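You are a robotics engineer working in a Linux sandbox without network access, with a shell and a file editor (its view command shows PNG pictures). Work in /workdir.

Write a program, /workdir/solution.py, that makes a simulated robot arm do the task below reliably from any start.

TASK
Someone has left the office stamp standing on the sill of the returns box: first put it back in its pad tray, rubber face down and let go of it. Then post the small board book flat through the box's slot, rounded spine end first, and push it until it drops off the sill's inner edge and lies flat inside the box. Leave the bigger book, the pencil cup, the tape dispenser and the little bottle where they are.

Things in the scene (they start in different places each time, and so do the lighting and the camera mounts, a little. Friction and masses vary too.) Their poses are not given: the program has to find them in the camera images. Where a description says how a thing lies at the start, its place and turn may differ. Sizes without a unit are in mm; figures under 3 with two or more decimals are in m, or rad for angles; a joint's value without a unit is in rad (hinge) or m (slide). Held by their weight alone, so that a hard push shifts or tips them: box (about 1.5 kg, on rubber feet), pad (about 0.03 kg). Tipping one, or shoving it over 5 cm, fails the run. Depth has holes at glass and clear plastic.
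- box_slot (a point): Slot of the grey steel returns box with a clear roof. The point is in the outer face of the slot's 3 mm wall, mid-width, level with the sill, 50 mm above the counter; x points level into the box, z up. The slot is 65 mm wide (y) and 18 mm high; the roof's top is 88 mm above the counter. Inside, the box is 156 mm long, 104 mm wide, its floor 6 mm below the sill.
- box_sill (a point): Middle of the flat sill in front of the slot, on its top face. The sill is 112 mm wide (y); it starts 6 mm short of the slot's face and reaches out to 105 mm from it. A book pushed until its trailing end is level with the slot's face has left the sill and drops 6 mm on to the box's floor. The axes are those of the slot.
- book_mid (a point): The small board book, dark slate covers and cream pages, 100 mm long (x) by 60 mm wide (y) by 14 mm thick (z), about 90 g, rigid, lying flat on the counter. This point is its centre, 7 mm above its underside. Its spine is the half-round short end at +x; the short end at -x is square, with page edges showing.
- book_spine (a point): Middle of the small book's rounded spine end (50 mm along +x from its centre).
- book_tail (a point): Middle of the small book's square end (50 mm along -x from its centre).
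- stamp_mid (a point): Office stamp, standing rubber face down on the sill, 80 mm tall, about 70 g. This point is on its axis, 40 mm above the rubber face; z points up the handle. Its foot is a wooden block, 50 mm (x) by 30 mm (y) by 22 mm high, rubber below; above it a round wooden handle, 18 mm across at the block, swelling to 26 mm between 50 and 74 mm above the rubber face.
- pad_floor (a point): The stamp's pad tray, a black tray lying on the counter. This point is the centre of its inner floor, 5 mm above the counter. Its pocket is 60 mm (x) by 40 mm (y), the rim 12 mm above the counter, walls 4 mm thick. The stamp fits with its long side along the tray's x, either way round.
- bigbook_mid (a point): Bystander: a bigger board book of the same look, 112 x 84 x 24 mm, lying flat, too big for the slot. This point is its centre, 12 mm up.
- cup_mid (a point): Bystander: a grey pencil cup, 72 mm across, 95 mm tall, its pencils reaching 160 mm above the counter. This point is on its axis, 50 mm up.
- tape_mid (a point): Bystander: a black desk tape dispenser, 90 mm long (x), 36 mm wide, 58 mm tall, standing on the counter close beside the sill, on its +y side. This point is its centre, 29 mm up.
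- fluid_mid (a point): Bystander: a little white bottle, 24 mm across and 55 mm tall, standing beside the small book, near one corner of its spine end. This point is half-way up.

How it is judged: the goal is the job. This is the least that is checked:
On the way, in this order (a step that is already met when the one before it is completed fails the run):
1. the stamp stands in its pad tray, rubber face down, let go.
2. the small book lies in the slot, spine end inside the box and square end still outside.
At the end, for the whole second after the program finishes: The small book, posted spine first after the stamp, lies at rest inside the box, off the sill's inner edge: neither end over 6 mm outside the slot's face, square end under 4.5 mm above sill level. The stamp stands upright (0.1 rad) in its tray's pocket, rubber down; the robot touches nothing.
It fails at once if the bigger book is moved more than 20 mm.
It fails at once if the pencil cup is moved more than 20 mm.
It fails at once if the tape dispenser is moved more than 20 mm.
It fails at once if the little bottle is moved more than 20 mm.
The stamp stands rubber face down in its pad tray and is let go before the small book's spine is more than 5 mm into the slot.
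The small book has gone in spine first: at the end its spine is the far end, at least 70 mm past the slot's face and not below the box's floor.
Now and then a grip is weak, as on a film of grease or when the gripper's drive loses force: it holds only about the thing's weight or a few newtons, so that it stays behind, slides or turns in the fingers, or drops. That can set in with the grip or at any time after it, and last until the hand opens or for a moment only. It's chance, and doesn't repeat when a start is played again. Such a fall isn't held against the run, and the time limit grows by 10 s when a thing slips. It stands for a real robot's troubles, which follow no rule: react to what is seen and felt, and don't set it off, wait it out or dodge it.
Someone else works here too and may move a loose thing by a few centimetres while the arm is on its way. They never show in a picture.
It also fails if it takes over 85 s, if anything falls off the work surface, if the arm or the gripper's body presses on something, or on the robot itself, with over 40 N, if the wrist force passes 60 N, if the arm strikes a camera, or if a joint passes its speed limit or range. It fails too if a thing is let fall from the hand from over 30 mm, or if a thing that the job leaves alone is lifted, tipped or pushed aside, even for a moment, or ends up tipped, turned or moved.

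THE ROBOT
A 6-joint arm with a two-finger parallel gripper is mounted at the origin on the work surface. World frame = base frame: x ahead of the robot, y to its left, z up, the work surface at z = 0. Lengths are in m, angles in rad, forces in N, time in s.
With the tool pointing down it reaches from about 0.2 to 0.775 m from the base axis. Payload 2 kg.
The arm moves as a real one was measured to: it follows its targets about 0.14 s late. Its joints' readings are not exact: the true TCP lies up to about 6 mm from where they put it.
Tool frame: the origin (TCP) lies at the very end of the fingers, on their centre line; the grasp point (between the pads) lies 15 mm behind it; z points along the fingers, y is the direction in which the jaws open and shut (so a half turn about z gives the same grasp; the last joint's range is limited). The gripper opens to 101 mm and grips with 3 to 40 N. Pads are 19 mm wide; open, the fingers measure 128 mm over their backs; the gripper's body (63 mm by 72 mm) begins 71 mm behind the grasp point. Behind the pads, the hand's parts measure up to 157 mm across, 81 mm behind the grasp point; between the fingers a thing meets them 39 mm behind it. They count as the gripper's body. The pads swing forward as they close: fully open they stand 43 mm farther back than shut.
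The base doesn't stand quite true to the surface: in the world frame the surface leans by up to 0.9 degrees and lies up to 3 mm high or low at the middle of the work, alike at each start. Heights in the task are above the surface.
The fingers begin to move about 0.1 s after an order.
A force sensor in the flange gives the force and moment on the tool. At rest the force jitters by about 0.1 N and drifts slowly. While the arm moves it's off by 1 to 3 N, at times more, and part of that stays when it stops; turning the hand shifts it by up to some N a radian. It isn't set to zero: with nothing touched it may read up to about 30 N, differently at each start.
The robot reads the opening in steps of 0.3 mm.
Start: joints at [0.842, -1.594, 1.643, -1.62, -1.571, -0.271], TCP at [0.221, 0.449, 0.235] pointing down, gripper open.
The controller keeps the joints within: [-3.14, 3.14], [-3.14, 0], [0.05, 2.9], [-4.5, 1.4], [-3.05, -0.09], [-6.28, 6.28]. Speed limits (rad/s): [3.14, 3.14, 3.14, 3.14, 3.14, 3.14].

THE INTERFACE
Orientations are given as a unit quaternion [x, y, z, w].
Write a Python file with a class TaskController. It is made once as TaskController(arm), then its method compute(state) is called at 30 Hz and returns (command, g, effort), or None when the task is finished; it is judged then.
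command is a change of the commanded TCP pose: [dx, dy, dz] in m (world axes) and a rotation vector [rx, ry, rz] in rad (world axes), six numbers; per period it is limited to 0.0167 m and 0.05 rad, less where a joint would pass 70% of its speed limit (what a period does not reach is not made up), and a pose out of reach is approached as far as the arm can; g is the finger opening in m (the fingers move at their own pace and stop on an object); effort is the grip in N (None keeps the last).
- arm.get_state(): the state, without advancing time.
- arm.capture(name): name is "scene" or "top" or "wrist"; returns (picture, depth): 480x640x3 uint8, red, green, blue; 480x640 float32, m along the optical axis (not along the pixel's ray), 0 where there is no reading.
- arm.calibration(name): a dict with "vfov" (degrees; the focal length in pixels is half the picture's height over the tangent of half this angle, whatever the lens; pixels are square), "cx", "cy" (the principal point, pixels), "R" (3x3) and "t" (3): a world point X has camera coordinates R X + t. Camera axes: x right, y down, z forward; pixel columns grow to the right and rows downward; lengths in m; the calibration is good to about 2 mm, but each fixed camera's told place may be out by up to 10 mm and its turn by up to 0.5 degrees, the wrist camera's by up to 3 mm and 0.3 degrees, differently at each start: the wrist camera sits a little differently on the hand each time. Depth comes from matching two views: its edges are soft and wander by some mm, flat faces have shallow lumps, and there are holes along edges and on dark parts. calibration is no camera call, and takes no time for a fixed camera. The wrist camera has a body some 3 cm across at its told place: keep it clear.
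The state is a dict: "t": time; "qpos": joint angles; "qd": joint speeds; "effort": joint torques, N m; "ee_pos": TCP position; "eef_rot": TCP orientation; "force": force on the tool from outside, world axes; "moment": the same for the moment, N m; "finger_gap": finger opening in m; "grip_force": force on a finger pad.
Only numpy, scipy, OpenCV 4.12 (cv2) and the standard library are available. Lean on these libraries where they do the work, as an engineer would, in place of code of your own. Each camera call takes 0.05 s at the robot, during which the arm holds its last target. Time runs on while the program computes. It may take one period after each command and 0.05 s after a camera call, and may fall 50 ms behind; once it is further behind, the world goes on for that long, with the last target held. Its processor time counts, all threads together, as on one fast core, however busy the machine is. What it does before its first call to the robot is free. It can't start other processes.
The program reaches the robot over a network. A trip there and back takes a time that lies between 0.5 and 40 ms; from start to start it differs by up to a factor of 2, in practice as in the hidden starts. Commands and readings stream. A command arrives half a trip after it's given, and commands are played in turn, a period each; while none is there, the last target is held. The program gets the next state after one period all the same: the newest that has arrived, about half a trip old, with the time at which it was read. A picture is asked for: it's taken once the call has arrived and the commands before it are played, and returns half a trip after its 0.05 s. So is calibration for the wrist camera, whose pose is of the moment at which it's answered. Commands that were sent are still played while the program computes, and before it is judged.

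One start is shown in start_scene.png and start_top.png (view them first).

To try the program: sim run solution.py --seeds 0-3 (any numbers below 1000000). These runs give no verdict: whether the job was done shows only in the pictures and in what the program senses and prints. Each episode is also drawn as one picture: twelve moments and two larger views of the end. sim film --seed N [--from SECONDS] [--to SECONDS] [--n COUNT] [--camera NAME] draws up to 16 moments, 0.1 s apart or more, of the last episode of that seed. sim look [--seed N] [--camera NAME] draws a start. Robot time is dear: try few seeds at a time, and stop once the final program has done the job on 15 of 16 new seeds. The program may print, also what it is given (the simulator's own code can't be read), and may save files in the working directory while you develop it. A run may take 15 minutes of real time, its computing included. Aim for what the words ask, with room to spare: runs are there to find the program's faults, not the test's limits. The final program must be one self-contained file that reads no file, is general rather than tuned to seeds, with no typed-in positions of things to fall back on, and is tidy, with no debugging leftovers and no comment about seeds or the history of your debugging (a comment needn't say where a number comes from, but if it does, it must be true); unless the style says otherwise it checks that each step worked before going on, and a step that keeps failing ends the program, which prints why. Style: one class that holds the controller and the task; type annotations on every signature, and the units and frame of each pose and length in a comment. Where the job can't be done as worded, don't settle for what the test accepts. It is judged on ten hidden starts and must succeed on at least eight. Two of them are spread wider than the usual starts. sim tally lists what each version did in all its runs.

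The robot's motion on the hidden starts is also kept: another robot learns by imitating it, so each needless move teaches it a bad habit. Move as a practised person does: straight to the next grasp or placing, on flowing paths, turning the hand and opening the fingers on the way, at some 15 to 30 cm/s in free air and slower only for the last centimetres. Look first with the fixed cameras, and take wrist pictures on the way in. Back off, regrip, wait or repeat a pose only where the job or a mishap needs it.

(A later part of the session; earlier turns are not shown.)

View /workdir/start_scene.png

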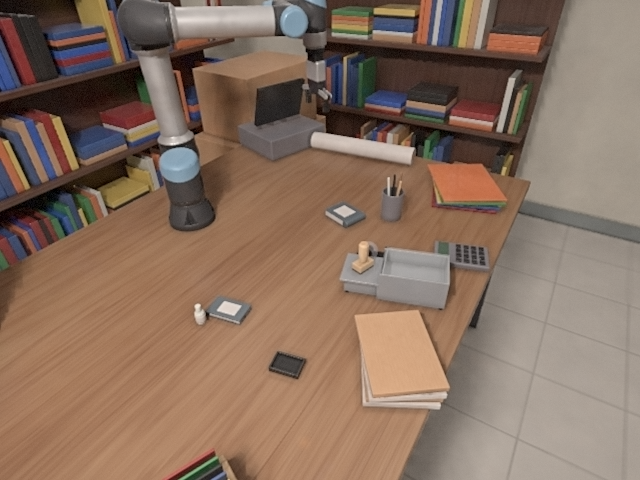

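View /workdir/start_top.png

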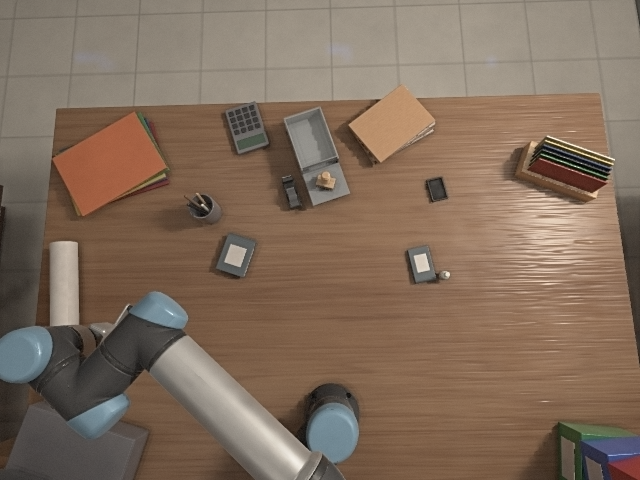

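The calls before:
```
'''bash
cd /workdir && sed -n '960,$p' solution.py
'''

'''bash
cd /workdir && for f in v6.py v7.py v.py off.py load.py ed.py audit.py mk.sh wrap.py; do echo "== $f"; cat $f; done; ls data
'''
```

```text
            outline = self._project(view.lens, view.camera, corners)[0].astype(np.int32)
            view = View(**vars(view) | {"warmth": cv2.fillConvexPoly(view.warmth.copy(), outline, 1)})
        rim = self._match_rectangle(view, self._seat(view, guess, self.TRAY_RIM), self.TRAY_SIZE,
                                    reach, self._face(0.010, 0.007, warmest=0.65))
        if rim is None:
            return None
        rim = self._snap_to_edges(view, rim, self.TRAY_SIZE, self.TRAY_RIM, self.TRAY_RIM / 2)
        return rim @ self._pose((0, 0, self.TRAY_FLOOR - self.TRAY_RIM))

    def _find_book(self, view: View, guess: Pose, reach: float) -> Pose | None:
        """The small book's pose, from its upper cover, wherever it lies or is held."""
        to_cover = self._pose((0, 0, self.BOOK_THICKNESS / 2))
        if view.close and not self.holding and "book" in self.poses and self._book_in_slot():
            # The roof hides the part that is in, but the slot holds the book in line.
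            seen = self._book_on_sill(view)
            if len(seen) > 2 and seen[-1] > -0.008 and seen[0] > 0.005 - self.BOOK_SIZE[0]:
                return self.poses["box"] @ self._pose((seen[0] + self.BOOK_SIZE[0] / 2, 0, 0)) @ to_cover
        for plane, radius in self._cover_planes(view, guess @ to_cover, reach):
            cover = self._match_rectangle(view, plane, self.BOOK_SIZE, radius,
                                          self._face(0.007, 0.005, np.inf), agreement=0.72)
            if cover is None:
                continue
            if view.close:
                cover = self._snap_to_edges(view, self._level_cover(view, cover), self.BOOK_SIZE,
                                            self.BOOK_THICKNESS, self.BOOK_THICKNESS / 2)
                cover = self._towards_spine(view, cover)
            return cover @ np.linalg.inv(to_cover)
        return None

    def _cover_planes(self, view: View, guess: Pose, reach: float) -> Iterator[tuple[Pose, float]]:
        """Planes in which the book's cover may lie, likeliest first, each with a search radius (m)."""
        if view.close and guess[2, 3] > 0.03 and guess[2, 2] > 0.5:
            yield guess, reach
        if not self.holding:
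            yield self._seat(view, guess, self.BOOK_THICKNESS), reach
        if reach > 0.4:
            return
        stride = 4 if view.close else 2
        points = view.points[::stride, ::stride][
            ((view.depth > 0) & ~view.wooden & (view.height > 0.004))[::stride, ::stride]]
        points = points[np.linalg.norm((points - guess[:3, 3])[:, :2], axis=1) < reach + 0.03]
        random = np.random.default_rng(0)
        for _ in range(5):
            if len(points) < 100:
                return
            points = random.permutation(points)
            planes = [self._fit_plane(points[np.linalg.norm(points - point, axis=1) < 0.015],
                                      self._pose(point, (0, 0, self._yaw(guess))), (1.0,))
                      for point in points[:12]]
            members = [np.abs((points - plane[:3, 3]) @ plane[:3, 2]) < 0.003 for plane in planes]
            best = np.argmax(np.sum(members, axis=1))
            yield self._fit_plane(points, planes[best], (0.003, 0.002)), reach + 0.05
            points = points[~members[best]]

    def _level_cover(self, view: View, cover: Pose) -> Pose:
        """Fit the cover's height and tilt to the depth; a book lying flat takes the counter's."""
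        grid = self._grid((-0.04, 0.04), (-0.024, 0.024), 0.002)
        pixels, _ = self._project(view.lens, np.linalg.inv(cover) @ view.camera, grid)
        known = cv2.remap(view.depth, pixels, None, cv2.INTER_NEAREST) > 0
        cover = self._fit_plane(cv2.remap(view.points, pixels, None, cv2.INTER_NEAREST)[known],
                                cover, (0.006, 0.003, 0.002))
        if not self.holding and cover[:3, 2] @ view.counter[:3, 2] > np.cos(0.03):
            return self._seat(view, cover, (np.linalg.inv(view.counter) @ cover)[2, 3])
        return cover

    def _towards_spine(self, view: View, cover: Pose) -> Pose:
        """Turn the cover's pose round if its x points away from the end that curves down."""
        sags = []
        for yaw in (0, np.pi):
            grid = self._grid((0.030, 0.060), (-0.022, 0.022), 0.0005)
            above, _ = self._sample(view, cover @ self._pose(rotvec=(0, 0, yaw)), grid)
            if np.isnan(above).mean() > 0.2:
                return cover
            profile = np.median(np.nan_to_num(above, nan=-0.005), axis=0)
            edge = np.argmax(profile < -0.004)
            if edge < 24:
                return cover
            sags.append(profile[edge - 24:edge - 16].mean() - profile[edge - 7:edge - 3].mean())
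        return cover @ self._pose(rotvec=(0, 0, np.pi)) if sags[1] > sags[0] + 0.0004 else cover

    def _towards_bottle(self, view: View, book: Pose) -> Pose:
        """Turn the book's pose round if its x points away from the bottle at its spine end."""
        x, y, _ = self._apply(np.linalg.inv(book), view.points[
            (view.depth > 0) & (view.height > 0.032) & (view.height < 0.06)]).T
        beside = np.hypot(np.abs(x) - 0.05, np.abs(y) - 0.05) < 0.022
        return book @ self._pose(rotvec=(0, 0, np.pi)) if np.sign(x[beside]).sum() < 0 else book

    def _find_stamp(self, view: View, guess: Pose, reach: float) -> Pose | None:
        """The stamp's pose, standing, held or fallen, fitted to wood that rises off the counter."""
        middle = self._apply(guess, (0, 0, self.STAMP_HEIGHT / 2))
        blobs = [(np.linalg.norm((np.median(points, axis=0) - middle)[:2]), points)
                 for points in self._wooden_blobs(view, middle, reach + 0.045 if reach < 0.1 else 2.0)]
        for distance, points in sorted(blobs, key=lambda blob: blob[0])[:3]:
            if distance > reach + 0.03:
                break
            best, stamp = 0.7, None
            for start in self._stamp_starts(points, guess):
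                share, pose = self._fit_stamp(points, start, 0.0015 if view.close else 0.004)
                if share > best and self._stamp_is_solid(view, pose):
                    best, stamp = share, pose
                if best > 0.9:
                    break
            if stamp is not None:
                return self._straighten(stamp, guess if self.holding else view.counter,
                                        0.05 if view.close else 0.25)
        return None

    def _wooden_blobs(self, view: View, centre: Array, radius: float) -> Iterator[Array]:
        """Points of each stamp-sized patch of wood above the counter within a ball (world, m)."""
        mask = view.wooden & (view.depth > 0) & (view.height > 0.005) & (view.height < 0.35)
        mask[mask] = np.linalg.norm(view.points[mask] - centre, axis=1) < radius
        x, y, z = self._apply(np.linalg.inv(self.poses["box"]), view.points[mask]).T
        # The counter's colour bleeds on to the edges of the sill.
        mask[mask] = ((np.abs(x - self.SILL_MIDDLE) > self.SILL_SIZE[0] / 2 + 0.008)
                      | (np.abs(y) > self.SILL_SIZE[1] / 2 + 0.008) | (z > 0.006))
        mask = cv2.morphologyEx(mask.astype(np.uint8), cv2.MORPH_CLOSE, np.ones((3, 3)))
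        mask = cv2.morphologyEx(mask, cv2.MORPH_OPEN, np.ones((7, 7) if view.close else (3, 3)))
        _, labels, stats, _ = cv2.connectedComponentsWithStats(mask)
        for label, (left, top, width, height, area) in enumerate(stats[1:], start=1):
            window = np.s_[top:top + height, left:left + width]
            member = (labels[window] == label) & (view.depth[window] > 0)
            if 4e-4 < area * (np.median(view.depth[window][member]) / view.lens.focal) ** 2 < 5e-3:
                points = view.points[window][member].astype(float)
                yield points[::1 + len(points) // 700]

    def _stamp_is_solid(self, view: View, stamp: Pose) -> bool:
        """Whether the depth shows the stamp's inside covered and the room beside its handle free."""
        camera = np.linalg.inv(stamp) @ view.camera

        def cover(points: Sequence[Sequence[float]]) -> Array:
            # How far before each point (stamp frame) the seen surface lies, m; NaN if unknown.
            pixels, depth = self._project(view.lens, camera, np.array([points]))
            reading = cv2.remap(view.depth, pixels, None, cv2.INTER_NEAREST)
            return np.where(reading > 0, depth - reading, np.nan)

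        inside = cover([*product((-0.019, 0, 0.019), (-0.009, 0.009), (0.011,)),
                        *product((0,), (0,), np.linspace(0.03, 0.072, 6))])
        across = np.cross((0, 0, 1), camera[:3, 3]) / np.linalg.norm(camera[:2, 3])
        beside = cover([across * side + (0, 0, z) for side in (-0.024, 0.024) for z in (0.04, 0.055, 0.07)])
        return bool(np.sum(inside < -0.004) <= (1 if view.close else 3) and np.sum(inside > 0) >= 7
                    and np.sum(beside > -0.003) < 3)

    def _stamp_starts(self, points: Array, guess: Pose) -> Iterator[Pose]:
        """Starting poses for the stamp's fit to points (world, m): as it was, standing, lying."""
        if self.holding:
            yield guess
        low, summit = np.percentile(points[:, 2], (10, 97))
        if summit - low > 0.035:
            foot = np.median(points[points[:, 2] > summit - 0.008], axis=0)
            foot[2] = summit - self.STAMP_HEIGHT
            for yaw in (0, np.pi / 3, -np.pi / 3):
                yield self._pose(foot, (0, 0, self._yaw(guess) + yaw))
        if summit - low < 0.05:
            centre = np.median(points, axis=0) - (0, 0, 0.012)
            along = np.linalg.svd((points - points.mean(axis=0))[:, :2], full_matrices=False)[2][0]
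            for yaw, roll in product((0, np.pi), (np.pi / 2, 0)):
                yield (self._pose(centre, (0, 0, np.arctan2(along[1], along[0]) + yaw))
                       @ self._pose((-0.034, 0, 0), (0, np.pi / 2, 0))
                       @ self._pose(rotvec=(0, 0, roll)))

    def _fit_stamp(self, points: Array, start: Pose, tolerance: float) -> tuple[float, Pose]:
        """Fit the stamp's shape to points (world, m); return the share within tolerance, and the pose."""
        to_middle = self._pose((0, 0, self.STAMP_HEIGHT / 2))
        local = self._apply(np.linalg.inv(start @ to_middle), points)

        def distances(change: Array) -> Array:
            x, y, z = ((local - change[:3]) @ cv2.Rodrigues(change[3:] / 0.03)[0]).T
            z = z + self.STAMP_HEIGHT / 2
            beyond = np.abs([x, y, z - self.BLOCK_HALF[2]]) - self.BLOCK_HALF[:, None]
            block = np.linalg.norm(np.maximum(beyond, 0), axis=0) + np.minimum(beyond.max(axis=0), 0)
            beyond = np.array([np.hypot(x, y) - np.interp(z, *self.HANDLE_PROFILE),
                               np.maximum(z - self.STAMP_HEIGHT, self.BLOCK_HALF[2] - z)])
            handle = np.hypot(*np.maximum(beyond, 0)) + np.minimum(beyond.max(axis=0), 0)
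            return np.minimum(block, handle)

        fit = least_squares(distances, np.zeros(6), loss="soft_l1", f_scale=tolerance / 2,
                            x_scale=0.005, ftol=1e-3, gtol=None, max_nfev=25)
        pose = start @ to_middle @ self._pose(fit.x[:3], fit.x[3:] / 0.03) @ np.linalg.inv(to_middle)
        return np.mean(np.abs(fit.fun) < tolerance), pose

    def _straighten(self, stamp: Pose, reference: Pose, within: float) -> Pose:
        """Take out a tilt of the stamp against a reference's z that is below `within` rad."""
        if stamp[:3, 2] @ reference[:3, 2] < np.cos(within):
            return stamp
        middle = self._apply(stamp, (0, 0, self.STAMP_HEIGHT / 2))
        return (self._pose(middle, np.cross(stamp[:3, 2], reference[:3, 2]))
                @ self._pose(-middle) @ stamp)

    def _book_on_sill(self, view: View) -> Array:
        """The x values (box frame, m) at which a book is seen on the sill, in line with the slot."""
        grid = self._grid((-0.11, -0.003), (-0.02, 0.02), 0.001)
        above, _ = self._sample(view, self.poses["box"] @ self._pose((0, 0, self.BOOK_THICKNESS)), grid)
        return grid[0, np.mean((above > -0.003) & (above < 0.010), axis=0) > 0.5, 0]

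    @staticmethod
    def _face(below: float, over: float, warmest: float) -> Callable[[Array, Array], Array]:
        """Evidence for a face within these distances (m) of a plane and of less than this warmth.

        It is 1 for, -1 against, and 0 where something hides the plane.
        """
        def evidence(above: Array, warmth: Array) -> Array:
            return np.where(above < over, np.where((above > -below) & (warmth < warmest), 1, -1), 0)

        return evidence

    def _match_rectangle(self, view: View, guess: Pose, size: Sequence[float], reach: float,
                         evidence: Callable[[Array, Array], Array], turn: float = np.pi / 2,
                         agreement: float = 0.5) -> Pose | None:
        """Find a face of this size (m) in the guess's plane, within `reach` m and `turn` rad.

        Cells that agree with the face and a rim around it score 1, those that do not -3. A match
        needs enough of both in sight and a mean score of `agreement` (half that from afar).
        """
        cell = 0.004 if reach > 0.3 else 0.002
        inner = np.round(np.divide(size, cell)).astype(int)
        outer = inner + 2 * round(0.008 / cell)
        half = int((reach + np.hypot(*size) / 2) / cell) + 4
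        span = (-half * cell, half * cell)
        votes = evidence(*self._sample(view, guess, self._grid(span, span, cell))).astype(np.float32)
        within = cv2.circle(np.zeros(votes.shape, np.uint8), (half, half), round(reach / cell), 1, -1)

        def total(image: Array, box: Array) -> Array:
            return cv2.boxFilter(image, -1, tuple(box.tolist()), normalize=False,
                                 borderType=cv2.BORDER_CONSTANT)

        def match(yaw: float) -> SimpleNamespace:
            turning = cv2.getRotationMatrix2D((half, half), np.degrees(yaw), 1)
            turned = cv2.warpAffine(votes, turning, votes.shape, flags=cv2.INTER_NEAREST)
            scores = 4 * total(turned, inner) - total(2 * turned + np.abs(turned), outer)
            _, score, _, at = cv2.minMaxLoc(scores, within)
            return SimpleNamespace(score=score, yaw=yaw, at=at[::-1], turned=turned, scores=scores)

        unturned = match(0.0)
        yaws = np.arange(0.16, turn + 0.08, 0.16)
        best = max([unturned, *map(match, [*yaws, *-yaws])], key=lambda found: found.score)
        best = max([best, match(best.yaw - 0.053), match(best.yaw + 0.053)],
                   key=lambda found: found.score)
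        shift = (np.array(best.at[::-1]) - half + (inner % 2 - 1) / 2) * cell
        pose = guess @ self._pose(rotvec=(0, 0, best.yaw)) @ self._pose((*shift, 0))
        # Where part of the face is hidden many places fit alike; then the guess stands.
        if unturned.scores[half, half] > 0.95 * best.score:
            best, pose, unturned.at = unturned, guess, (half, half)
        face = total(best.turned, inner)[best.at] / inner.prod()
        seen = total(np.abs(best.turned), outer)[best.at]
        rim = (seen - total(np.abs(best.turned), inner)[best.at]) / (outer.prod() - inner.prod())
        in_sight = (face > 0.15 and rim > 0.22) if reach < 0.1 else (face > 0.5 and rim > 0.5)
        agrees = best.scores[best.at] > seen * agreement * (1 if view.close else 0.5)
        return pose if in_sight and agrees else None

    def _snap_to_edges(self, view: View, face: Pose, size: Sequence[float], drop: float,
                       side: float, by_colour: bool = False) -> Pose:
        """Slide and turn a face of this size in its plane on to its edges (wrist camera only).

        The edges are steps of `drop` in the depth; on a side turned to the camera the step's middle
        is `side` below the face (all m). Colour edges are sharper but shadows mimic them, so they
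        serve, if `by_colour`, for a last small correction.
        """
        if not view.close:
            return face
        normals = np.repeat([(1, 0), (-1, 0), (0, 1), (0, -1)], 30, axis=0)
        along = np.tile(np.linspace(-0.88, 0.88, 30), 4)[:, None]
        rim = (normals + along * normals[:, ::-1]) * size / 2
        levers = rim[:, 0] * normals[:, 1] - rim[:, 1] * normals[:, 0]
        jacobian = np.column_stack([normals, levers / 0.05])
        facing = (((np.linalg.inv(face) @ view.camera)[:2, 3] - rim) * normals).sum(axis=1) > 0
        offsets = np.linspace(-0.005, 0.005, 41)
        probes = np.dstack([rim[:, None] + normals[:, None] * offsets[:, None],
                            np.outer(facing, np.full(41, -side))])
        for colour in (False, by_colour):
            above, warmth = self._sample(view, face, probes)
            above += probes[..., 2]
            good = (np.isfinite(above[:, 0]) & (above > -0.003).any(axis=1)
                    & (above[:, -1] < -0.6 * drop) & ~(above > 0.005).any(axis=1))
            if colour:
                good &= warmth[:, 28] > warmth[:, 12] + 0.25
                profiles = np.nan_to_num(warmth)
            else:
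                profiles = -np.clip(np.nan_to_num(above, nan=-drop / 2), -drop, 0) / drop
            slopes = np.maximum(gaussian_filter1d(profiles, 1.5, axis=1, order=1), 0)
            peaks = offsets[(slopes * (np.abs(offsets) < (0.002 if colour else 1))).argmax(axis=1)]
            weights = slopes ** 2 * (np.abs(offsets - peaks[:, None]) < 0.0013) + 1e-12
            found = (weights * offsets).sum(axis=1) / weights.sum(axis=1)
            if good.sum() < 10:
                break
            change = least_squares(
                lambda c: np.concatenate([jacobian[good] @ c - found[good], 0.5 * c]) * 1000,
                np.zeros(3), loss="soft_l1", f_scale=0.3, x_scale=0.001, ftol=1e-3).x
            face = face @ self._pose((*change[:2], 0), (0, 0, change[2] / 0.05))
        return face

    # ------------------------------------------------------------------ geometry

    def _fit_plane(self, points: Array, start: Pose, bands: Sequence[float]) -> Pose:
        """Tilt and raise a pose so its xy plane fits the points (world, m) within each band (m)."""
        local = self._apply(np.linalg.inv(start), points)
        design = np.column_stack([local[:, :2], np.ones(len(local))])
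        plane = np.zeros(3)
        for band in bands:
            near = np.abs(local[:, 2] - design @ plane) < band
            if near.sum() > 5:
                plane = np.linalg.lstsq(design[near], local[near, 2], rcond=None)[0]
        slope = max(np.hypot(*plane[:2]), 1e-9)
        return start @ self._pose((0, 0, plane[2]),
                                  np.array([plane[1], -plane[0], 0]) * np.arctan(slope) / slope)

    def _seat(self, view: View, pose: Pose, height: float) -> Pose:
        """A pose at the same place and yaw, level with the view's counter and `height` m above it."""
        local = np.linalg.inv(view.counter) @ pose
        return view.counter @ self._pose((*local[:2, 3], height), (0, 0, self._yaw(local)))

    def _between(self, first: Pose, second: Pose, share: float) -> Pose:
        """The pose a share of the way from one pose to another."""
        change = np.linalg.inv(first) @ second
        return first @ self._pose(share * change[:3, 3], share * self._rotvec(change[:3, :3]))

    def _angle(self, first: Pose, second: Pose) -> float:
        """The angle between two poses' orientations, rad."""
        return np.arccos(np.clip(((first[:3, :3] * second[:3, :3]).sum() - 1) / 2, -1, 1))

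    def _tool(self, state: dict[str, Any]) -> Pose:
        """The TCP pose in a state."""
        return self._pose(state["ee_pos"], Rotation.from_quat(state["eef_rot"]).as_rotvec())

    def _downward(self, yaw: float) -> Pose:
        """The orientation with z pointing down and x at this yaw."""
        return self._pose(rotvec=(0, 0, yaw)) @ np.diag([1.0, -1.0, -1.0, 1.0])

    @staticmethod
    def _pose(position: Sequence[float] = (0, 0, 0), rotvec: Sequence[float] = (0, 0, 0)) -> Pose:
        """A pose from a position (m) and a rotation vector (rad)."""
        pose = np.eye(4)
        pose[:3, :3] = cv2.Rodrigues(np.array(rotvec, dtype=float))[0]
        pose[:3, 3] = position
        return pose

    @staticmethod
    def _rotvec(matrix: Array) -> Array:
        """The rotation vector of a rotation matrix, rad."""
        return Rotation.from_matrix(matrix).as_rotvec()

    @staticmethod
    def _yaw(pose: Pose) -> float:
        """The heading of a pose's x axis, rad."""
        return np.arctan2(pose[1, 0], pose[0, 0])

    @staticmethod
    def _apply(pose: Pose, points: Array | Sequence[float]) -> Array:
        """Points (m) taken from a pose's own frame to the frame the pose is given in."""
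        return np.asarray(points) @ pose[:3, :3].T + pose[:3, 3]

    @staticmethod
    def _grid(x_span: Sequence[float], y_span: Sequence[float], cell: float) -> Array:
        """Points `cell` m apart in the plane z = 0: x grows along a row, y down a column."""
        x, y = np.meshgrid(*(np.arange(low, high + cell / 2, cell) for low, high in (x_span, y_span)))
        return np.dstack([x, y, np.zeros_like(x)])

    @staticmethod
    def _corners(size: Sequence[float]) -> Array:
        """The corners of a rectangle of this size around the origin of the plane z = 0, m."""
        return np.array([(1, 1, 0), (1, -1, 0), (-1, -1, 0), (-1, 1, 0)]) * (*size, 0) / 2

    @staticmethod
    def _ease(values: Array, start: float, end: float) -> Array:
        """A smooth step from 0 at `start` to 1 at `end`."""
        share = np.clip((values - start) / max(end - start, 1e-9), 0, 1)
        return share * share * (3 - 2 * share)

    @staticmethod
    def _running_sum(steps: Array) -> Array:
        """The sums of the first 0, 1, 2, ... steps."""
        return np.concatenate([[0.0], np.cumsum(steps)])
```

```text
== v6.py
from audit import *
for key in sys.argv[1:]:
    d=load(key); out=[]
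    for i,sh in enumerate(d['shots']):
        if i<1 or 'box' not in sh['poses']: continue
        c,v=replay(d,i)
        nxt=d['shots'][min(i+1,len(d['shots'])-1)]
        if c.holding=='stamp': p=c._find_stamp(v,v.tool@c.held,0.03); out.append(f'#{i} held {p is not None}')
        elif c.holding=='' and np.linalg.norm((v.tool-c.poses['stamp'])[:2,3])<0.2: out.append(f'#{i} '+ps(c._find_stamp(v,c.poses['stamp'],0.18 if v.close else 0.55)))
    print(key,*out,sep='\n   ' if len(out)>8 else ' ')
== v7.py
from audit import *
flip=TC._pose(rotvec=(0,0,np.pi))
for key in "r37456 r56476 r14260 r73326 r95568 r37460 r51808 r87376 r15995 r29672".split():
    d=load(key); out=[]
    for i,sh in enumerate(d['shots']):
        if i<4 or sh['name']!='wrist': continue
        c,v=replay(d,i); g=v.tool@c.held if c.holding=='book' else c.poses['book']
        if c.holding=='stamp' or np.linalg.norm((g-v.tool)[:2,3])>0.1 or g[0,3]>0 and c._book_in_slot(): continue
        a=c._find_book(v,g,0.07); b=c._find_book(v,g@flip,0.07)
        if a is None or b is None: continue
        out.append(f"{'H' if c.holding else ''}{v.tool[2,3]*1e3:.0f}:{'ok' if a[:3,0]@g[:3,0]>0 else 'WRONG'}/{'flips' if b[:3,0]@g[:3,0]>0 else '-'}")
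    print(key,*out)
# things hidden from the top camera at the start
for k in range(12):
    d=pickle.load(open(f'data/start{k}.pkl','rb')); c=make(d); c._survey(); P=dict(c.poses); s=str(k)
    for n in ('book','tray'):
        d=pickle.load(open(f'data/start{k}.pkl','rb')); c=make(d); L=c._lens('top'); px=c._project(L,L.pose,P[n][:3,3])[0].astype(int)
        cv2.circle(d['top'][1],tuple(px.tolist()),33 if n=='book' else 22,0.7,-1)
        try: c._survey(); s+=f' | {n} {len(c.lenses)} '+ps(np.linalg.inv(P[n])@c.poses[n])
        except RuntimeError as e: s+=f' | {e}'
    print(s)
== v.py
from off import *
cv2.setNumThreads(1)
maps=[]
for k in range(12):
    c=make(pickle.load(open(f'data/start{k}.pkl','rb'))); t=time.process_time(); c._survey(); t=time.process_time()-t
    print(k,f'{t:.2f}',len(c.lenses),*[n+ps(p) for n,p in sorted(c.poses.items())])
    maps.append(cv2.resize(cv2.applyColorMap(np.clip(c.heights[::-1,::-1]*1400,0,255).astype(np.uint8),cv2.COLORMAP_TURBO),None,fx=2,fy=2,interpolation=0))
cv2.imwrite('pics/a.png',np.vstack([np.hstack(maps[i*3:i*3+3]) for i in range(4)]))
log,pics=pickle.load(open('data/explore.pkl','rb'))
d=pickle.load(open('data/start0.pkl','rb')); c=make(d); c._survey(); P0=dict(c.poses)
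for tag,(rgb,dep),cal,st,a,b,cc,n in pics[8:]:
    d['wrist']=(rgb,dep,cal); c.arm.q=[a,b]; t=time.process_time(); v=c._look('wrist'); print(tag,f'look {time.process_time()-t:.3f}')
    for name in (['box','stamp'] if tag[0] in 'ms' else [tag[:4]]):
        t=time.process_time(); p=c.finders[name](v,P0[name],0.07); print('   ',name,ps(p),f'{time.process_time()-t:.3f}')
import cProfile; c=make(pickle.load(open(f'data/start3.pkl','rb'))); cProfile.run('c._survey()','/tmp/p'); import pstats; pstats.Stats('/tmp/p').sort_stats('cumtime').print_stats(16)
== off.py
import pickle, time, sys, numpy as np, cv2, importlib
from solution import TaskController as TC
np.set_printoptions(precision=1,suppress=True,linewidth=200)
def ps(P): 
    return 'None' if P is None else f"[{P[0,3]*1e3:.1f} {P[1,3]*1e3:.1f} {P[2,3]*1e3:.1f} yaw {np.degrees(np.arctan2(P[1,0],P[0,0])):.1f} tilt {np.degrees(np.arccos(min(1,abs(P[2,2])))):.1f}]"
class Arm:
    def __init__(s,d): s.d=d; s.q=[]
    def get_state(s): return s.q.pop(0) if s.q else s.d['state']
    def capture(s,n): return s.d[n][0],s.d[n][1]
    def calibration(s,n): return s.d[n][2]
def make(d):
    c=TC(Arm(d)); c.state=d['state']; c.target=c._tool(c.state); return c
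== load.py
import pickle
def load(key):
    d=pickle.load(open(f'data/{key}.pkl','rb'))
    if isinstance(d['shots'],int): d['shots']=[pickle.load(open(f'data/{key}_{i}.pkl','rb')) for i in range(d['shots'])]
    return d
== ed.py
import re
def sub(*pairs, f='solution.py'):
    s=open(f).read()
    for a,b in zip(pairs[::2],pairs[1::2]):
        assert s.count(a)==1,(s.count(a),a)
        s=s.replace(a,b)
    open(f,'w').write(s)
def method(name,new,f='solution.py'):
    s=open(f).read()
    m=re.search(r'(    @staticmethod\n)?    def '+name+r'\(.*?(?=\n    def |\n    @staticmethod|\n    # ---|\Z)',s,re.S); assert m,name
    s=s[:m.start()]+(new.strip('\n')+'\n' if new else '')+s[m.end()+(0 if new else 1):]
    open(f,'w').write(s)
== audit.py
"""End-state audit and timing check from the logged pictures."""
from load import load
import pickle,sys,numpy as np,cv2
from off import *
def replay(d,i):
    sh=d['shots'][i]; c=TC(Arm({sh['name']:(sh['rgb'],sh['dep'].copy(),d['cal'][sh['name']]),'state':sh['after']})); c.arm.q=[sh['before'],sh['after']]
    c.mount=sh['mount']; c.poses={k:p.copy() for k,p in sh['poses'].items()}; c.holding=sh['holding']; c.held=sh['held']; c.state=sh['after']
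    return c,c._look(sh['name'])
if __name__=='__main__':
  tiles=[]
  for key in sys.argv[1:]:
    d=load(key); n=len(d['shots']); out=key
    c,v=replay(d,n-1); box=c._find_box(v,c.poses['box'],0.04); zs=box[2,3]
    # label seen through the roof, assuming the book lies on the floor
    g=c._grid((0.004,0.09),(-0.035,0.035),0.00025); px,_=c._project(v.lens,np.linalg.inv(box@c._pose((0,0,0.008)))@v.camera,g)
    im=cv2.remap(d['shots'][-1]['rgb'],px,None,cv2.INTER_LINEAR).astype(np.float32).sum(2)
    from scipy.ndimage import gaussian_filter1d as gf
    k=gf(im[100:180].mean(0),2,order=1)[30:].argmax()+30; pr=gf(im[:,k+20:k+80].mean(1),2,order=1)
    out+=f' label x {g[0,k,0]*1e3:.1f} y {(g[pr.argmax(),0,1]+g[pr.argmin(),0,1])*500:.1f}'
    ib=[i for i,s in enumerate(d['shots']) if s['holding']=='book'][-1]; c2,v2=replay(d,ib); b2=c2._find_box(v2,c2.poses['box'],0.04)
    e=np.linalg.inv(box)@b2; s=d['shots'][ib]; dt=s['after']['t']-s['before']['t']
    out+=f' | feed box err {e[:3,3]*1e3} yaw {np.degrees(e[1,0]):.2f} dt {dt:.3f} vz {(s["after"]["ee_pos"]-s["before"]["ee_pos"])[2]/dt:.2f}'
    i=[i for i,s in enumerate(d['shots']) if s['holding']=='stamp'][-1]+1; c3,v3=replay(d,i); c3._update('tray',v3,0.02); c3._update('stamp',v3)
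    out+=' | stamp in tray '+ps(np.linalg.inv(c3.poses['tray'])@c3.poses['stamp'])+f" NF {sum('NOT FOUND' in l for l in d['lines'])} maxF {max(float(l.split('maxF ')[1].split()[0]) for l in d['lines'] if 'maxF' in l and 'inf' not in l)}"
    print(out)
    t=np.hstack([d['shots'][i]['rgb'][90:330,160:400],d['shots'][-1]['rgb'][0:240,160:400]])[...,::-1].copy(); cv2.putText(t,key,(3,18),0,0.6,(0,255,0),2); tiles.append(t)
  while len(tiles)%4: tiles.append(tiles[0]*0)
  cv2.imwrite('pics/a.png',np.vstack([np.hstack(tiles[i:i+4]) for i in range(0,len(tiles),4)]))
== mk.sh
(cat solution.py wrap.py; echo "VERBOSE=${1:-1}"; [ -n "$2" ] && cat $2) > dev.py
== wrap.py

import pickle as _pk, time as _tm, os as _os
_Base=TaskController
def _ps(P): return f"[{P[0,3]*1e3:.1f} {P[1,3]*1e3:.1f} {P[2,3]*1e3:.1f} y{np.degrees(np.arctan2(P[1,0],P[0,0])):.1f} t{np.degrees(np.arccos(max(-1,min(1,abs(P[2,2]))))):.1f}]"
class _Spy:
    def __init__(s,arm): s.a=arm; s.shots=[]; s.cal={}
    def get_state(s): return s.a.get_state()
    def calibration(s,n): s.cal[n]=s.a.calibration(n); return s.cal[n]
    def capture(s,n):
        b=s.a.get_state(); r=s.a.capture(n); s.shots.append(dict(name=n,rgb=r[0],dep=r[1].copy(),before=b,after=s.a.get_state())); return r
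class TaskController(_Base):
    def __init__(s,arm):
        s.log=[]; s.lines=[]; super().__init__(_Spy(arm))
    def say(s,m): s.lines.append(f"{s.state['t']:.2f} {m}")
    def _look(s,camera,calibrate=False):
        v=super()._look(camera,calibrate); s.arm.shots[-1].update(poses={k:p.copy() for k,p in s.poses.items()},holding=s.holding,held=s.held.copy(),mount=s.mount.copy()); s.say(f'look#{len(s.arm.shots)-1} {camera} tcp {_ps(v.tool)}'); return v
    def _update(s,name,view,reach=0.07,required=False):
        old=s.poses[name]; ok=False
        try: ok=super()._update(name,view,reach,required); return ok
        finally: s.say(f'    {name} '+(f'{_ps(s.poses[name])} d{_ps(np.linalg.inv(old)@s.poses[name])}' if ok else 'NOT FOUND'))
    def _update_held(s,view):
        old=s.held; super()._update_held(view); s.say(f'    held {_ps(old)} -> '+(_ps(s.held) if s.held is not old else 'NOT FOUND'))
    def _finish(s,limit=np.inf,settle=True):
        f0=np.median(s.forces,axis=0); n=len(s.log); r=yield from super()._finish(limit,settle)
        F=np.array([l[0]['force'] for l in s.log[n:]]+[s.state['force']]*2); F=(F[1:]+F[:-1])/2-f0
        s.say(f'finish limit {limit} hit {r} maxF {np.linalg.norm(F,axis=1).max():.1f} end {F[-1].round(1)} err {np.linalg.norm(s.state["ee_pos"]-s.target[:3,3])*1e3:.1f}'); return r
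    def _grasp(s,name,width):
        yield from super()._grasp(name,width); s.say(f'grasped {name} gap {s.state["finger_gap"]*1e3:.1f} grip {s.state["grip_force"]:.1f}')
    def _recover(s,name):
        s.say('RECOVER'); yield from super()._recover(name)
    def compute(s,st):
        try: r=super().compute(st)
        except Exception:
            import traceback; print(traceback.format_exc()); r=None
        s.log.append((st,s.target.copy(),s.opening,s.holding))
        if r is None:
            key=f"{_os.environ.get('TAG','r')}{abs(hash(round(float(s.arm.cal['top']['t'][0]),6)))%100000:05d}"
            for i,sh in enumerate(s.arm.shots): _pk.dump(sh,open(f'data/{key}_{i}.pkl','wb'))
            _pk.dump(dict(log=s.log,shots=len(s.arm.shots),cal=s.arm.cal,heights=s.heights,corner=s.map_corner,lines=s.lines),open(f'data/{key}.pkl','wb')); print('log',key)
            if VERBOSE: print('\n'.join(s.lines))
        return r
explore.pkl
r14260.pkl
r14260_0.pkl
r14260_1.pkl
r14260_10.pkl
r14260_11.pkl
r14260_12.pkl
r14260_13.pkl
r14260_14.pkl
r14260_15.pkl
r14260_16.pkl
r14260_17.pkl
r14260_18.pkl
r14260_19.pkl
r14260_2.pkl
r14260_20.pkl
r14260_21.pkl
r14260_22.pkl
r14260_23.pkl
r14260_24.pkl
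r14260_25.pkl
r14260_26.pkl
r14260_27.pkl
r14260_28.pkl
r14260_29.pkl
r14260_3.pkl
r14260_30.pkl
r14260_31.pkl
r14260_32.pkl
r14260_33.pkl
r14260_34.pkl
r14260_35.pkl
r14260_36.pkl
r14260_4.pkl
r14260_5.pkl
r14260_6.pkl
r14260_7.pkl
r14260_8.pkl
r14260_9.pkl
r15995.pkl
r15995_0.pkl
r15995_1.pkl
r15995_10.pkl
r15995_11.pkl
r15995_12.pkl
r15995_13.pkl
r15995_14.pkl
r15995_15.pkl
r15995_16.pkl
r15995_17.pkl
r15995_18.pkl
r15995_2.pkl
r15995_3.pkl
r15995_4.pkl
r15995_5.pkl
r15995_6.pkl
r15995_7.pkl
r15995_8.pkl
r15995_9.pkl
r29672.pkl
r37456.pkl
r37456_0.pkl
r37456_1.pkl
r37456_10.pkl
r37456_11.pkl
r37456_12.pkl
r37456_13.pkl
r37456_14.pkl
r37456_15.pkl
r37456_16.pkl
r37456_17.pkl
r37456_18.pkl
r37456_19.pkl
r37456_2.pkl
r37456_20.pkl
r37456_21.pkl
r37456_22.pkl
r37456_23.pkl
r37456_24.pkl
r37456_25.pkl
r37456_26.pkl
r37456_27.pkl
r37456_28.pkl
r37456_29.pkl
r37456_3.pkl
r37456_30.pkl
r37456_31.pkl
r37456_4.pkl
r37456_5.pkl
r37456_6.pkl
r37456_7.pkl
r37456_8.pkl
r37456_9.pkl
r37460.pkl
r37460_0.pkl
r37460_1.pkl
r37460_10.pkl
r37460_11.pkl
r37460_12.pkl
r37460_13.pkl
r37460_14.pkl
r37460_15.pkl
r37460_16.pkl
r37460_17.pkl
r37460_18.pkl
r37460_19.pkl
r37460_2.pkl
r37460_3.pkl
r37460_4.pkl
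r37460_5.pkl
r37460_6.pkl
r37460_7.pkl
r37460_8.pkl
r37460_9.pkl
r51808.pkl
r56476.pkl
r56476_0.pkl
r56476_1.pkl
r56476_10.pkl
r56476_11.pkl
r56476_12.pkl
r56476_13.pkl
r56476_14.pkl
r56476_15.pkl
r56476_16.pkl
r56476_17.pkl
r56476_18.pkl
r56476_19.pkl
r56476_2.pkl
r56476_3.pkl
r56476_4.pkl
r56476_5.pkl
r56476_6.pkl
r56476_7.pkl
r56476_8.pkl
r56476_9.pkl
r73326.pkl
r73326_0.pkl
r73326_1.pkl
r73326_10.pkl
r73326_11.pkl
r73326_12.pkl
r73326_13.pkl
r73326_14.pkl
r73326_2.pkl
r73326_3.pkl
r73326_4.pkl
r73326_5.pkl
r73326_6.pkl
r73326_7.pkl
r73326_8.pkl
r73326_9.pkl
r87376.pkl
r87376_0.pkl
r87376_1.pkl
r87376_10.pkl
r87376_11.pkl
r87376_12.pkl
r87376_13.pkl
r87376_14.pkl
r87376_15.pkl
r87376_16.pkl
r87376_17.pkl
r87376_18.pkl
r87376_19.pkl
r87376_2.pkl
r87376_20.pkl
r87376_21.pkl
r87376_22.pkl
r87376_23.pkl
r87376_24.pkl
r87376_25.pkl
r87376_26.pkl
r87376_27.pkl
r87376_28.pkl
r87376_29.pkl
r87376_3.pkl
r87376_30.pkl
r87376_31.pkl
r87376_32.pkl
r87376_33.pkl
r87376_4.pkl
r87376_5.pkl
r87376_6.pkl
r87376_7.pkl
r87376_8.pkl
r87376_9.pkl
r95568.pkl
start0.pkl
start1.pkl
start10.pkl
start11.pkl
start2.pkl
start3.pkl
start4.pkl
start5.pkl
start6.pkl
start7.pkl
start8.pkl
start9.pkl
```

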